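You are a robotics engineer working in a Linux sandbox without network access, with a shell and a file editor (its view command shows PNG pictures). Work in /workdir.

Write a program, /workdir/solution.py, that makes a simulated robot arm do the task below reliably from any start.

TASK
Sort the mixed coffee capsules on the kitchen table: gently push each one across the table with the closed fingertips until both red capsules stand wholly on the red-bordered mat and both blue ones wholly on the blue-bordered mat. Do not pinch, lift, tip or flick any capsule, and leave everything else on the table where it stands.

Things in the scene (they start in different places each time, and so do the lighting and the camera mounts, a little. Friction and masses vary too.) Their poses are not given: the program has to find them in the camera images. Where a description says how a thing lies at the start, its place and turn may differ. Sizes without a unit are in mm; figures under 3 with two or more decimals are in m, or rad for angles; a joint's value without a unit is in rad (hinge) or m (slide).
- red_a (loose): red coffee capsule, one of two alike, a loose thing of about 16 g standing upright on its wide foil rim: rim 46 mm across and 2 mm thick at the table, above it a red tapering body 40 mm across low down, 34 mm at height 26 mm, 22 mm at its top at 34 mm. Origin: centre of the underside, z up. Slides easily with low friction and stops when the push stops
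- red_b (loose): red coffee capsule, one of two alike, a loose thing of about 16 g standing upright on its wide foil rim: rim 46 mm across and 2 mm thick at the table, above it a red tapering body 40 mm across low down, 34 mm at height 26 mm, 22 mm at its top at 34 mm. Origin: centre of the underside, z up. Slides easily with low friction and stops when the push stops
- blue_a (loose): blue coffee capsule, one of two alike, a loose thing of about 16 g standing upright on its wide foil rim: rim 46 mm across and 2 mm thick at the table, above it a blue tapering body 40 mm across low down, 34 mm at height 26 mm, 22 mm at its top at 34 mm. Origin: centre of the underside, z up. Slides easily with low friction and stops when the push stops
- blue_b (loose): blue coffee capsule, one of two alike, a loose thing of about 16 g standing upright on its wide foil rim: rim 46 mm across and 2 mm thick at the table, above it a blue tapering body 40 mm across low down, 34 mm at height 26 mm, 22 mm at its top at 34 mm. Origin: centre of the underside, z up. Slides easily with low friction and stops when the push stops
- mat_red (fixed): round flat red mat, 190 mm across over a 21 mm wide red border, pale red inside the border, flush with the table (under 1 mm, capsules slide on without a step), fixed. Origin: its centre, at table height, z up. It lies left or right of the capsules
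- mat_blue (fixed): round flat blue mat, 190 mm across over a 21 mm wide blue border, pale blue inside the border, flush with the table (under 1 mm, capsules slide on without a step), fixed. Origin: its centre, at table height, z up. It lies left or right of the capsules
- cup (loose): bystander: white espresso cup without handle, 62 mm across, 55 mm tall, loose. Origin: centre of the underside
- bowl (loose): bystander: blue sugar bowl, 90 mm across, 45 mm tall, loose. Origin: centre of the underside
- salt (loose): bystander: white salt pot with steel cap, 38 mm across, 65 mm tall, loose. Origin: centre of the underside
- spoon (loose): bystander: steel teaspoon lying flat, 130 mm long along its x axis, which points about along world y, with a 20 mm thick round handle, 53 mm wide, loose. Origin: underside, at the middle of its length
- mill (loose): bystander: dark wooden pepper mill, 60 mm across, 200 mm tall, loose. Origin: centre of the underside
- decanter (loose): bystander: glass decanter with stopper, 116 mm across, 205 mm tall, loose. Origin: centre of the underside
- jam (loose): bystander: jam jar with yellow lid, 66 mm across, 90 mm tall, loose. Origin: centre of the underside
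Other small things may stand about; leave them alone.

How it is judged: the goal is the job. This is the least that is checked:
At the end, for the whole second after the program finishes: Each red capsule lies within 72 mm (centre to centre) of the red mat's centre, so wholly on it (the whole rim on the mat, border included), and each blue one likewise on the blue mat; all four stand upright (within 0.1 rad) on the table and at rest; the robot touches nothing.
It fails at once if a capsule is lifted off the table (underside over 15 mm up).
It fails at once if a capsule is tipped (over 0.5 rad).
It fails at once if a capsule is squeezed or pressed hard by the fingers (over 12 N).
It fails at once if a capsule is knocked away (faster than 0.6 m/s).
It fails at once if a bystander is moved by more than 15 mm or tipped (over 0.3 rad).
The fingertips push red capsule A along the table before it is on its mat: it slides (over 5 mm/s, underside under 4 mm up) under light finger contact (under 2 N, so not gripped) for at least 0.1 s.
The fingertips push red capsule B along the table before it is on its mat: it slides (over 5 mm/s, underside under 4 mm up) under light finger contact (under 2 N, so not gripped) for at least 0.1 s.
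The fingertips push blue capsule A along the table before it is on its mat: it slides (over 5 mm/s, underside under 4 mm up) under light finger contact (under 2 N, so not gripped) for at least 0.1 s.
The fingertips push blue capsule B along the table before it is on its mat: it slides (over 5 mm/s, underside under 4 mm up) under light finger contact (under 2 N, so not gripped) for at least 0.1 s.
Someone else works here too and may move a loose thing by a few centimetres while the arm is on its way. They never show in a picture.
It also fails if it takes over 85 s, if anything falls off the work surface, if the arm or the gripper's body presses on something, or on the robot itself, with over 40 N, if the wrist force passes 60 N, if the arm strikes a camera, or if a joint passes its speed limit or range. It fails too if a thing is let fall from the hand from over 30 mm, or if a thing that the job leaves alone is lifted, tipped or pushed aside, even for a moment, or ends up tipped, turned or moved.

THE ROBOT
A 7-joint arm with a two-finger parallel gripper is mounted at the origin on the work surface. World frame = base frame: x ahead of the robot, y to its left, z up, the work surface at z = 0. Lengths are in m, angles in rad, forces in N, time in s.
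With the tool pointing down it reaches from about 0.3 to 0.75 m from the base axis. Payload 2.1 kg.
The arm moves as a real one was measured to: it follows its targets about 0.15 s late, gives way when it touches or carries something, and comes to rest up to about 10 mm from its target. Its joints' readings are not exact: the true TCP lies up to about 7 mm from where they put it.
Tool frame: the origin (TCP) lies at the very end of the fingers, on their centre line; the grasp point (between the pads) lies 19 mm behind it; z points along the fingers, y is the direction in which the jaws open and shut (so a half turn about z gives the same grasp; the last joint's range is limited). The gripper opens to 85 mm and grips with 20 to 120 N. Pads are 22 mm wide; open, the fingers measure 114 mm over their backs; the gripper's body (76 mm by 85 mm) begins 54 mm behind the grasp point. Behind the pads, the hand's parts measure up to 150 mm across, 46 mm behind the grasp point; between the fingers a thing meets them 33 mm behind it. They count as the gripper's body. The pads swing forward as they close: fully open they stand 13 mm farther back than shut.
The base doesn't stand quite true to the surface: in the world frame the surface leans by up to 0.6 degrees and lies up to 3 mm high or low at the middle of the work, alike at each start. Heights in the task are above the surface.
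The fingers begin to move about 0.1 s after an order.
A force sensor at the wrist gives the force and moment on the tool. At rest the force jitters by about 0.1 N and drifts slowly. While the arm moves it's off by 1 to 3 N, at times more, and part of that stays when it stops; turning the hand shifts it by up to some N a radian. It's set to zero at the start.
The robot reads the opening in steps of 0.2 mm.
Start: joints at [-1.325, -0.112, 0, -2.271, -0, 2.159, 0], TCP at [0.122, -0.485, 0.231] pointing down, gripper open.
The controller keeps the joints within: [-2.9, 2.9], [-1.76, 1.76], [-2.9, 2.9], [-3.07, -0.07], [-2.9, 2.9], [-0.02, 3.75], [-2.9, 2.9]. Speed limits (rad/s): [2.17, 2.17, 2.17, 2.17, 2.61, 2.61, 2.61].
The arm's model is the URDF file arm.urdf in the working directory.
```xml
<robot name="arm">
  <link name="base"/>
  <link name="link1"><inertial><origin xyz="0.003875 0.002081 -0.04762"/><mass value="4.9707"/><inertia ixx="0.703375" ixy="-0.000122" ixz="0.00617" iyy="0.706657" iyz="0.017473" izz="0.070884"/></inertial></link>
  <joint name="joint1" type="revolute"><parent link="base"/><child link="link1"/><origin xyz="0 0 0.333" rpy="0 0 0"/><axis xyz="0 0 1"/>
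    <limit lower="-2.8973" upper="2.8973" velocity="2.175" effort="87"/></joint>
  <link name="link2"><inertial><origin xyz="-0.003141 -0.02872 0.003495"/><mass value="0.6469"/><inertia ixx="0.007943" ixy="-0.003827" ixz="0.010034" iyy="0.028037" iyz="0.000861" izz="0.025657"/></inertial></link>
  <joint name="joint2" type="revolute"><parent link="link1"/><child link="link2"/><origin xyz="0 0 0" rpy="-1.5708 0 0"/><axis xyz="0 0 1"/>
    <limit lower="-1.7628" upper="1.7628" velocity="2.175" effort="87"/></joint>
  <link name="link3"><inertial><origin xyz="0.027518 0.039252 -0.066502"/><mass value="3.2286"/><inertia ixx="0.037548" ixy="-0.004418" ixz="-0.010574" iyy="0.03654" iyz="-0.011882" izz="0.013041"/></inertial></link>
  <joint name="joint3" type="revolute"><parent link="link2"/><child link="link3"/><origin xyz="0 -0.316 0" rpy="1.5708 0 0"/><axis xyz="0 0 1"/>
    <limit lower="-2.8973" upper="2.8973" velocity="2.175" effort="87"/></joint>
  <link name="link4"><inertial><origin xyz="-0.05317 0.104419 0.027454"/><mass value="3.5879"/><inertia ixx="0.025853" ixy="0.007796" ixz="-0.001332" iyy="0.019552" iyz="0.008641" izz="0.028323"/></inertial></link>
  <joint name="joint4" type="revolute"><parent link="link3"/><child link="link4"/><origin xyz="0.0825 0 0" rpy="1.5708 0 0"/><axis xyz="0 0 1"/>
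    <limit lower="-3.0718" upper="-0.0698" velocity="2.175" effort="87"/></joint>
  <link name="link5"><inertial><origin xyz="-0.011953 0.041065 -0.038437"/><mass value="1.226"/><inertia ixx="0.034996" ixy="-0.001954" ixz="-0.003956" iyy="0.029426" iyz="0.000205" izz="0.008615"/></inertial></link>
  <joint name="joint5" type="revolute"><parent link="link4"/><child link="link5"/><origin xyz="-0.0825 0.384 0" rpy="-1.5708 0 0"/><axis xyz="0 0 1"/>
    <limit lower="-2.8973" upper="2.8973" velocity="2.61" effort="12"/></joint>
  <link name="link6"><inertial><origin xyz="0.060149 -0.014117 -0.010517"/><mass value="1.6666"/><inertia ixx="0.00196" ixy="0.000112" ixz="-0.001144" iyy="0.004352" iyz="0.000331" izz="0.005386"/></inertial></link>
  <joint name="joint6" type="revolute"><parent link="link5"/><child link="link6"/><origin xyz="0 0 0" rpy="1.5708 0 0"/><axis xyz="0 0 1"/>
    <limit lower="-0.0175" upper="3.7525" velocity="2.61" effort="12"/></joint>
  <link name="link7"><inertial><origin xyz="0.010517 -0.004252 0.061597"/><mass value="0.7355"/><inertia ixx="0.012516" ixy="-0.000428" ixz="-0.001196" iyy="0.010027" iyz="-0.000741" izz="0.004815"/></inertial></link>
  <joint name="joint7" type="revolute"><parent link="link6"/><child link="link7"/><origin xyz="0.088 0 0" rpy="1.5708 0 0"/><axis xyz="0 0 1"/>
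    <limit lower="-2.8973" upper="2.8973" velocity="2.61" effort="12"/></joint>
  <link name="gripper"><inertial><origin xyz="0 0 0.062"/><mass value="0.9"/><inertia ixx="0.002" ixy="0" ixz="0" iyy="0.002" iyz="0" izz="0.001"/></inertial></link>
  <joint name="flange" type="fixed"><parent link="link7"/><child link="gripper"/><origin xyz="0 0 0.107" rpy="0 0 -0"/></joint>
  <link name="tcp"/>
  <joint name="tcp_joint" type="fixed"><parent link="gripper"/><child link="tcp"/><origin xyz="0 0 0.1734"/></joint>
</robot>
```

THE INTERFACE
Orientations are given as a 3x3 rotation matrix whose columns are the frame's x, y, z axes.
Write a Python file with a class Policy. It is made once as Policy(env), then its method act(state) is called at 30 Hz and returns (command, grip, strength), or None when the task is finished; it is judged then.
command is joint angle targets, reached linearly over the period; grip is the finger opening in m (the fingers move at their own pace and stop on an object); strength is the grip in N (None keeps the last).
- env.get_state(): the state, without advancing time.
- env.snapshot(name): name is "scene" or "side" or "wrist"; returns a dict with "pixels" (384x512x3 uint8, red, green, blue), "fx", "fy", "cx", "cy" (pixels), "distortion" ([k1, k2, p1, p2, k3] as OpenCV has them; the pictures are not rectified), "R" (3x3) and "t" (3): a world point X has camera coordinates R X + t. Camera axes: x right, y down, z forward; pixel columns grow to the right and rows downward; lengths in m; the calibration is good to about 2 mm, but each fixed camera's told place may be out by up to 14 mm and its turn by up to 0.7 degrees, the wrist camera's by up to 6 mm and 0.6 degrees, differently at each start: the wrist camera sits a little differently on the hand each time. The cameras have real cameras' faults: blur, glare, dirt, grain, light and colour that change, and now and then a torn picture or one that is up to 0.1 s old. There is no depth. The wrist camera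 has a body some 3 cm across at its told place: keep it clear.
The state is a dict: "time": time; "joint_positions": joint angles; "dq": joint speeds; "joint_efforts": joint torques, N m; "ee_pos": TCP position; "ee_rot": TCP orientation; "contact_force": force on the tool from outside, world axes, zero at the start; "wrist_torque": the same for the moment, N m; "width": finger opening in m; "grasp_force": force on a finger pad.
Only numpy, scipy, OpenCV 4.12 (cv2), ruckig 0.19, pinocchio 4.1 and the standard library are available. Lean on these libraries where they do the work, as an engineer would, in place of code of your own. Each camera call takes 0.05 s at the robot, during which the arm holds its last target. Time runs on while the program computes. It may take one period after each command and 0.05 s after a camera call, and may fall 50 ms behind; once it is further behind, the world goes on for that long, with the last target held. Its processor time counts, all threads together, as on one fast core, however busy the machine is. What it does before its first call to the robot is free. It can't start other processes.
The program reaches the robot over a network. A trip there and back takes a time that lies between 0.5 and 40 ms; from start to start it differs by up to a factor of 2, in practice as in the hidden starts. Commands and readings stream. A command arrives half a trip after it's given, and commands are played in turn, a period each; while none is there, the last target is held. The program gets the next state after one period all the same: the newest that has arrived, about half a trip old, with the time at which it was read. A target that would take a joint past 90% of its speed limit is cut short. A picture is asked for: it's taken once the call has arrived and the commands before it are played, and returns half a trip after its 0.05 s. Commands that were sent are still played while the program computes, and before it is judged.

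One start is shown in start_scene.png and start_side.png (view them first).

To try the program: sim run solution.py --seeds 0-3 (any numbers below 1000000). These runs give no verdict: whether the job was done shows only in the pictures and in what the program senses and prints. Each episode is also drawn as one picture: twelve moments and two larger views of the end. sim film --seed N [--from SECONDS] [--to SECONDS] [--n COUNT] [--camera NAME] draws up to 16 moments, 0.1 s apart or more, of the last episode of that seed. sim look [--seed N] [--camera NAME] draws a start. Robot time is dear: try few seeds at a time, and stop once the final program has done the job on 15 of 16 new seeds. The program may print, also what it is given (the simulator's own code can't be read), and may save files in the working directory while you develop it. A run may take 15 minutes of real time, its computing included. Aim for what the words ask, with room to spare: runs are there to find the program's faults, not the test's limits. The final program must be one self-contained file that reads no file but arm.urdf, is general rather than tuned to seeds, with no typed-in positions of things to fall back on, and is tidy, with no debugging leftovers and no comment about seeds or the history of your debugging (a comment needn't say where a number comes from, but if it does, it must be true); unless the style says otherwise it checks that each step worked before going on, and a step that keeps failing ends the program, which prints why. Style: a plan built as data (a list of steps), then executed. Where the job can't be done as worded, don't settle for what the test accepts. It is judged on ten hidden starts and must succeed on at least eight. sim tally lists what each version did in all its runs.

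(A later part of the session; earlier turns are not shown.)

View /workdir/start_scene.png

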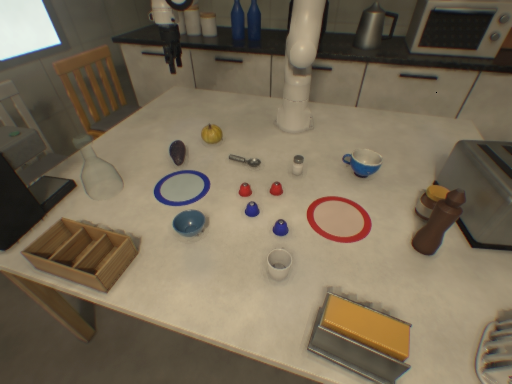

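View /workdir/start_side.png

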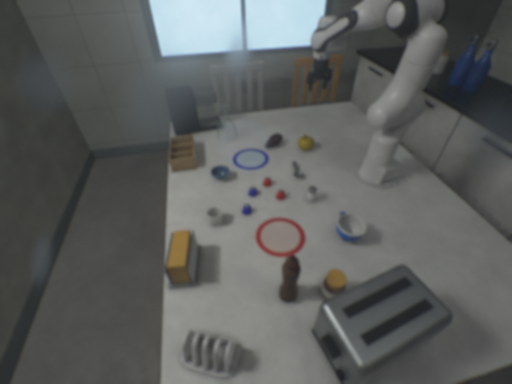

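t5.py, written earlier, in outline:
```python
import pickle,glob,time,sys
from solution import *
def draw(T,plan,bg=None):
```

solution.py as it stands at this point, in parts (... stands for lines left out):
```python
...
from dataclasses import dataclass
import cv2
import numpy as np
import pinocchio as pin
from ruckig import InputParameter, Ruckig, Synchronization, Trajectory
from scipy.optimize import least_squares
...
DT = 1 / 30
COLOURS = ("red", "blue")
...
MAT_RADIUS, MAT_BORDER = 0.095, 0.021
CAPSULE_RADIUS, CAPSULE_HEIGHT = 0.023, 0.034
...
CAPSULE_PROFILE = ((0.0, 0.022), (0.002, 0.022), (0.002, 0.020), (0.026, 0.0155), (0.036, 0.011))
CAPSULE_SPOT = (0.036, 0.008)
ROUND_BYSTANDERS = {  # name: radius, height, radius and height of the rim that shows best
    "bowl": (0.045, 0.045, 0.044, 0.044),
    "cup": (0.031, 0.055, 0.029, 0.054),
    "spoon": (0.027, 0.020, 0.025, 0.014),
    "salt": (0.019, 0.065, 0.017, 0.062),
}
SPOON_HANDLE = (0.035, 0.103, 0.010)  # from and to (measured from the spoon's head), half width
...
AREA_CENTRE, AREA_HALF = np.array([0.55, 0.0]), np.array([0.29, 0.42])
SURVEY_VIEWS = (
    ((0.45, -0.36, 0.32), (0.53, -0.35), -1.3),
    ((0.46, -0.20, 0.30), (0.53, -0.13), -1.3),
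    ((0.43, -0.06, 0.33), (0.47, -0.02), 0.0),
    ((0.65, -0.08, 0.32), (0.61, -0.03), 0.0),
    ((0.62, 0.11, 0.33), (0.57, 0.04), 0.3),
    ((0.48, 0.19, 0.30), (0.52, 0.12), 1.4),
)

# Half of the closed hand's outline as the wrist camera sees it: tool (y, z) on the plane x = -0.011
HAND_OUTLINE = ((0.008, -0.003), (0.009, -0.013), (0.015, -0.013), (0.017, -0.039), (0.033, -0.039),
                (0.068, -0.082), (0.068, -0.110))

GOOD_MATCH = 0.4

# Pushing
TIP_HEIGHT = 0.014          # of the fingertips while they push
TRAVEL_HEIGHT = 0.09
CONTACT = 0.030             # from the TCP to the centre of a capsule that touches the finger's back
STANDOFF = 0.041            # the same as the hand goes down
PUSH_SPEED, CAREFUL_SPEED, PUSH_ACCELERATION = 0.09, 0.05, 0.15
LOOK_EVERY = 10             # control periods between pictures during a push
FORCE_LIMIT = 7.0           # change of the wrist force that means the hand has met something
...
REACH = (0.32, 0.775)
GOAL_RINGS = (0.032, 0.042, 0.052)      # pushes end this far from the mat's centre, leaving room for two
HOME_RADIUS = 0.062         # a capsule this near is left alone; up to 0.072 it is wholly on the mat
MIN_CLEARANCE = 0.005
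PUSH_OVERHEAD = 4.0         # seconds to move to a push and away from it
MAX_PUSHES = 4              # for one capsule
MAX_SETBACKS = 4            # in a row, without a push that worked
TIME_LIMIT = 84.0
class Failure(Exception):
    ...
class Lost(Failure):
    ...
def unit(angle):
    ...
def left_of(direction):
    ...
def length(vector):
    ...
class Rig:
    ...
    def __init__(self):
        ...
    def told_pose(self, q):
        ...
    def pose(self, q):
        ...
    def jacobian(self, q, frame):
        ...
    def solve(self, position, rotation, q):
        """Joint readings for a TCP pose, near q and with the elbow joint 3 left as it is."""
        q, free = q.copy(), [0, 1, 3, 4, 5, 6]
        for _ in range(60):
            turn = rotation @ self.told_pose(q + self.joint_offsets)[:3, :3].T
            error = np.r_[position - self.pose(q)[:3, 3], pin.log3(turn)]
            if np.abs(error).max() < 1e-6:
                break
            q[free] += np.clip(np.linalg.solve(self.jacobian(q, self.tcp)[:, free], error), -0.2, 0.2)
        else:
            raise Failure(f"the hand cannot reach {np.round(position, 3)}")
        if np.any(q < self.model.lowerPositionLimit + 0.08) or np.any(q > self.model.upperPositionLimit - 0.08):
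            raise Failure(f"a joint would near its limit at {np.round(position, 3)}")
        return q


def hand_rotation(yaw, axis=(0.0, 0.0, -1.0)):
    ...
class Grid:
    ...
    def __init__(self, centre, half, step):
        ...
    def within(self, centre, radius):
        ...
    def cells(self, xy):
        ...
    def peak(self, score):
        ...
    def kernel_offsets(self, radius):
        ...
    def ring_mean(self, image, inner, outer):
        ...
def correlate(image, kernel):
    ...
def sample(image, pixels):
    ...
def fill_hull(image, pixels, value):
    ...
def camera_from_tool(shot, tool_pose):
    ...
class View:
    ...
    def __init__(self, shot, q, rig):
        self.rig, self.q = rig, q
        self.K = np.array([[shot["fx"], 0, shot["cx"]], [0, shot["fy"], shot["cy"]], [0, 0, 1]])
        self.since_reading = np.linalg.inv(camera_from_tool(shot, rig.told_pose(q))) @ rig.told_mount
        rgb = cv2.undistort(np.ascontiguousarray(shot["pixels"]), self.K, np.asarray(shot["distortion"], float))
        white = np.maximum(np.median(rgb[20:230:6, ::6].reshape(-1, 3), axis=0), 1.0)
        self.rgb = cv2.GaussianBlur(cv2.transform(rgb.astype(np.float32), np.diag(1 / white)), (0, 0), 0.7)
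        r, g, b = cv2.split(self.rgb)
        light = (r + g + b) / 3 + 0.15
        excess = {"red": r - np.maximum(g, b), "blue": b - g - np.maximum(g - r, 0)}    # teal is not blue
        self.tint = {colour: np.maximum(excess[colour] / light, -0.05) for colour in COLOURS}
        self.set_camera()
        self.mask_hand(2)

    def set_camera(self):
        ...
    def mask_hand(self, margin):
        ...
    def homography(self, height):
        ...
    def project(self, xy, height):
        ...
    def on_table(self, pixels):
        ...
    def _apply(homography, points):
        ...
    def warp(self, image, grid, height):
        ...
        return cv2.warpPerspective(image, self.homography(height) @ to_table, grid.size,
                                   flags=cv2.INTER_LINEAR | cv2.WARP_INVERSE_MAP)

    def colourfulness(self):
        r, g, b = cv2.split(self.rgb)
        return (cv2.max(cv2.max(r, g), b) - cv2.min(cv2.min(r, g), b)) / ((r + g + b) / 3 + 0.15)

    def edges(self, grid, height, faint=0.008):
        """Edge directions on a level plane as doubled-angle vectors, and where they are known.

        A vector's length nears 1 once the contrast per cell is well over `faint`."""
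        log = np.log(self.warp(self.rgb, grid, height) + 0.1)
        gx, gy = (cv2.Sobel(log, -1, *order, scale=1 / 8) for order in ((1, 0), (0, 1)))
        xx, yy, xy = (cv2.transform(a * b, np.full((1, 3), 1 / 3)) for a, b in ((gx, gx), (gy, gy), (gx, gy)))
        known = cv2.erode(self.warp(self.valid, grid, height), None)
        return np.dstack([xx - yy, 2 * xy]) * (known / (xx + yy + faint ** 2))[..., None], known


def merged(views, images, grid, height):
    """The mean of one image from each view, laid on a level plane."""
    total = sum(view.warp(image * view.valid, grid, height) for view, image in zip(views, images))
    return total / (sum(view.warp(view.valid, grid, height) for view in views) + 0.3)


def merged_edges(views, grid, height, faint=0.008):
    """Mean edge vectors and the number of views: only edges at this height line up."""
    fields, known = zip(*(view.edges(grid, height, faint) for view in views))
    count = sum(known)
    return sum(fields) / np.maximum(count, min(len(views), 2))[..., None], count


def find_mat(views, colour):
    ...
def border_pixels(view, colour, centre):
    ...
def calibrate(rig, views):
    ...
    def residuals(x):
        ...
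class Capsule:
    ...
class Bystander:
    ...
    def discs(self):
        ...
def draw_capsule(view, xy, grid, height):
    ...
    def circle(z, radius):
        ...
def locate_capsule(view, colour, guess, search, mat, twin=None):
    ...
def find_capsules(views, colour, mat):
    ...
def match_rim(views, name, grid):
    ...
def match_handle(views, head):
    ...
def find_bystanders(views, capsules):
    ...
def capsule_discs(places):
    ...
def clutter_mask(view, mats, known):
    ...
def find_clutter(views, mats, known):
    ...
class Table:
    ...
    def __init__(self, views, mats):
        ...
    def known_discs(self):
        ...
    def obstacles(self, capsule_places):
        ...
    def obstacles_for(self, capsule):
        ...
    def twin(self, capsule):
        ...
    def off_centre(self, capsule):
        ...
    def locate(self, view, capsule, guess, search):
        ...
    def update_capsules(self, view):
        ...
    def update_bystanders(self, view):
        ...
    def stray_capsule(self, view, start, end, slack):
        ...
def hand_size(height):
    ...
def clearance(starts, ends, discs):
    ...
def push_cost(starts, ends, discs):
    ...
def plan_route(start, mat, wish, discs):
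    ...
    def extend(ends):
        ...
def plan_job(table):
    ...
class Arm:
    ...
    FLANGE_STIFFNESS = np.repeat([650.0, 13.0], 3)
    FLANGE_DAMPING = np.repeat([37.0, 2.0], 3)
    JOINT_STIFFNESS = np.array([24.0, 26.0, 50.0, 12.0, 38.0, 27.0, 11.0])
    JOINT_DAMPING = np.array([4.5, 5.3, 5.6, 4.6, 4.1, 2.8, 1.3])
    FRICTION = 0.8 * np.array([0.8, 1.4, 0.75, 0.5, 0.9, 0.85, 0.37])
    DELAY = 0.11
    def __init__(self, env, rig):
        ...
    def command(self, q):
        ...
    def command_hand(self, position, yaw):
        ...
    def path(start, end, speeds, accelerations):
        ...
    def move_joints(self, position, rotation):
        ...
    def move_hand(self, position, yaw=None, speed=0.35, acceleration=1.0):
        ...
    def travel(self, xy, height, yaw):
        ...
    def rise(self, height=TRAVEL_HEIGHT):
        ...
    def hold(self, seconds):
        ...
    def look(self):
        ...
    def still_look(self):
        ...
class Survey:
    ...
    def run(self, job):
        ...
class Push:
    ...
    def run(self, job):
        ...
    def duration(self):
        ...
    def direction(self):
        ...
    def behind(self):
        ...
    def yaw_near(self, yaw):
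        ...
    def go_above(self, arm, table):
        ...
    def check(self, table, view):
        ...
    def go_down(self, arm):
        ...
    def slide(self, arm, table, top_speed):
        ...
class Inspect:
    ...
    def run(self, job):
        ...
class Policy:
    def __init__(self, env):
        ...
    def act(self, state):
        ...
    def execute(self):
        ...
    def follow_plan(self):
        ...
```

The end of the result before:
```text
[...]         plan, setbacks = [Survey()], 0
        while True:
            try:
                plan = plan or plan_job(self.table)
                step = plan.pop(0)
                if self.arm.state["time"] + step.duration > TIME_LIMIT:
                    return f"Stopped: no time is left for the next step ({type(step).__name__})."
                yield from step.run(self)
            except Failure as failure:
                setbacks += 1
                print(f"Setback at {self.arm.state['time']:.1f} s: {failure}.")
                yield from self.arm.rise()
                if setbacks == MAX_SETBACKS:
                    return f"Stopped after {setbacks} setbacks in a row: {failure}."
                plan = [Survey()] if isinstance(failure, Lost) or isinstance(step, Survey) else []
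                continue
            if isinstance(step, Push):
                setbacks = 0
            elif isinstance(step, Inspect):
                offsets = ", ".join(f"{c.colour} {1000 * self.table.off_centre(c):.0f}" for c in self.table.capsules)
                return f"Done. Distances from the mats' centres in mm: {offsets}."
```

```bash
cd /workdir; python - <<'E'
s=open('solution.py').read()
def rep(a,b):
    global s
    assert s.count(a)==1,a
    s=s.replace(a,b)
rep("def edges(self, grid, height, faint=0.008):","def edges(self, grid, height):")
rep("well over `faint`.","well over FAINT_EDGE.")
rep("faint ** 2","FAINT_EDGE ** 2")
rep("def merged_edges(views, grid, height, faint=0.008):","def merged_edges(views, grid, height):")
rep("view.edges(grid, height, faint)","view.edges(grid, height)")
rep("GOOD_MATCH = 0.4\n","GOOD_MATCH = 0.4            # of a capsule's picture, where 1 is perfect\nFAINT_EDGE = 0.008          # relative change of brightness from cell to cell\n")
rep("with the elbow joint 3 left","with joint 3 left")
rep("        self.since_reading =","        # The hand's motion between the joint reading q and the pose that came with the picture\n        self.since_reading =")
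open('solution.py','w').write(s)
E
python - <<'E'
from solution import *
r=Rig(); p,a,y=SURVEY_VIEWS[-1]; q0=r.solve(np.array(p),hand_rotation(y,np.r_[a,0]-p),np.array([.3,0,0,-2,0,2,-1.])); lo=[];bad=0
rng=np.random.default_rng(0)
for i in range(500):
    xy=np.array([rng.uniform(.34,.74),rng.uniform(-.22,.22)]); o=np.clip(1.5*np.arctan2(xy[1],xy[0]),-.8,.8)
    try: q=r.solve(np.r_[xy,.09],hand_rotation(o+rng.uniform(-1.57,1.57)),q0)
    except Failure as e: bad+=1; print(e); continue
    lo.append(min(r.pose(q0+(q-q0)*u)[2,3] for u in np.linspace(0,1,30)))
print(min(lo),bad)
E
cat solution.py tail.py > dev.py; for s in 7 2; do sim run dev.py --seeds $s | cut -c1-170; done
```

```text
a joint would near its limit at [ 0.72  -0.207  0.09 ]
the hand cannot reach [ 0.36  -0.103  0.09 ]
the hand cannot reach [ 0.361 -0.122  0.09 ]
a joint would near its limit at [ 0.397 -0.135  0.09 ]
0.08999932650797943 4
seed 7: ran (48.39 s, 0.57 s of it while the program computed)
  peaks (forces smoothed over 0.04 s; joint_speed as a share of its limit): {'wrist_N': 4.5, 'joint_speed': 0.57}
  printed:
    plan 4
    8.7-19.6 red [697.  47.]->[ 498. -266.] gap 34 err [-2.  1.] 2,39,z14,m0.8 -1,29,z14,m0.8 -2,29,z14,m0.8 -2,29,z14,m0.8 -1,29,z14,m0.8 -1,29,z14,m0.8 -1,29,z14,m0.8 -
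    19.6-27.7 blue [429. 113.]->[522. 316.] gap 29 err [-0. -1.] -0,-35,z15,m0.8 0,-30,z14,m0.9 1,-30,z14,m0.9 1,-30,z14,m0.9 0,-30,z14,m0.8 0,-29,z14,m0.9 1,-30,z14,m0.8
    27.7-37.3 blue [455. -62.]->[522. 242.] gap 27 err [-2. -1.] -1,-39,z15,m0.7 -0,-30,z14,m0.8 -0,-30,z14,m0.8 -0,-30,z14,m0.8 -0,-30,z14,m0.8 -0,-30,z14,m0.8 -1,-30,z1
    37.3-44.5 red [558. -18.]->[ 498. -192.] gap 27 err [2. 2.] 1,38,z14,m0.9 0,29,z13,m0.8 1,29,z14,m0.8 1,30,z14,m0.9 1,30,z14,m0.8 1,30,z14,m0.8 -1,28,z14,m0.8
    Done. Distances from the mats' centres in mm: red 31, red 44, blue 30, blue 43.
    max dF 1.7636463033947172 min z 0.011842807042766152
seed 7 drawn, picture: /workdir/pics/film_17_7.png
1 run
seed 2: ran (55.54 s, 1.52 s of it while the program computed)
  peaks (forces smoothed over 0.04 s; joint_speed as a share of its limit): {'wrist_N': 4.5, 'joint_speed': 0.71}; upsets: ['red_a was moved 19 mm at 10.4 s']
  printed:
    plan 4
    8.7-11.4 red [419. 108.]->[483. 274.] gap 38 err [ -49. -175.]
    Setback at 11.4 s: the red capsule to be pushed has been moved.
    plan 4
    11.4-18.4 red [546. 117.]->[508. 274.] gap 37 err [4. 1.] 1,-38,z15,m0.7 0,-30,z15,m0.8 1,-31,z14,m0.9 1,-30,z14,m0.8 2,-30,z14,m0.7 3,-31,z14,m0.6 2,-31,z14,m0.7
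    18.4-24.8 red [434. 100.]->[479. 206.] gap 31 err [ 0. -1.] -0,-36,z15,m0.7 1,-30,z14,m0.7 1,-30,z14,m0.7 0,-30,z14,m0.9 0,-30,z14,m0.7
    24.8-32.8 blue [533.   5.]->[ 489. -243.] gap 38 err [-4.  1.] 1,40,z15,m0.8 0,30,z13,m0.8 0,30,z14,m0.8 -0,31,z14,m0.7 -2,30,z14,m0.8 -3,30,z14,m0.8 -2,29,z15,m0.8 -
    32.8-40.6 blue [705. -59.]->[ 550. -213.] gap 18 err [ 1. -0.] 2,37,z13,m0.8 0,29,z14,m0.9 -0,29,z14,m0.9 -0,30,z14,m0.8 -0,29,z14,m0.8 0,30,z14,m0.8 0,29,z14,m0.8 -0
    Setback at 43.1 s: a red capsule is no longer where it was.
    plan 0
    Done. Distances from the mats' centres in mm: red 44, red 35, blue 36, blue 43.
    max dF 1.705687341102378 min z 0.01204411356768873
seed 2 drawn, picture: /workdir/pics/film_18_2.png
1 run
```

```bash
cd /workdir; cat > t12.py <<'E'
from t5 import *
f=sorted(glob.glob('data/r_*'))[-1]
L=pickle.load(open(f,'rb')); rig=Rig(); rig.told_mount=L['rig'][0]
V=[View(s[0],s[1]['joint_positions'],rig) for s in L['shots'][-7:-1]]; T=Table(V,calibrate(rig,V)); o=[]
for k in (-8,-1):
    s=L['shots'][k]; v=View(s[0],s[1]['joint_positions'],rig)
    for c in T.capsules:
        p,sh,m=T.locate(v,c,c.xy,.012); print(c.colour,(p-c.xy)*1e3,sh,m,[round(float(T.locate(u,c,c.xy,.012)[2]),2) for u in V])
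    o.append(np.hstack([cv2.resize(x[80:280,300:],None,fx=3,fy=3) for x in (s[0]['pixels'][...,::-1],cv2.cvtColor((v.tint['red']*400).clip(0,255).astype(np.uint8),8))]))
cv2.imwrite('m.png',np.vstack(o))
E
python t12.py
```

View /workdir/m.png

```text
red [-0.1 -0.6] 1.0 0.4618222 [0.0, 0.0, 0.19, 0.69, 0.63, 0.67]
red [3.1 6.1] 1.0 -0.37596792 [0.0, 0.0, 0.3, 0.54, 0.67, 0.74]
blue [0.4 0.7] 1.0 0.77586925 [0.83, 0.7, 0.74, 0.76, 0.71, 0.0]
blue [0.  0.4] 1.0 0.714584 [0.79, 0.67, 0.69, 0.7, 0.71, 0.0]
red [-0.6 -1.3] 1.0 0.7099078 [0.0, 0.0, 0.19, 0.69, 0.63, 0.67]
red [-0.6 -1.3] 1.0 0.5598502 [0.0, 0.0, 0.3, 0.54, 0.67, 0.74]
blue [0.2 1. ] 1.0 0.75447917 [0.83, 0.7, 0.74, 0.76, 0.71, 0.0]
blue [0.1 1. ] 1.0 0.6019379 [0.79, 0.67, 0.69, 0.7, 0.71, 0.0]
```

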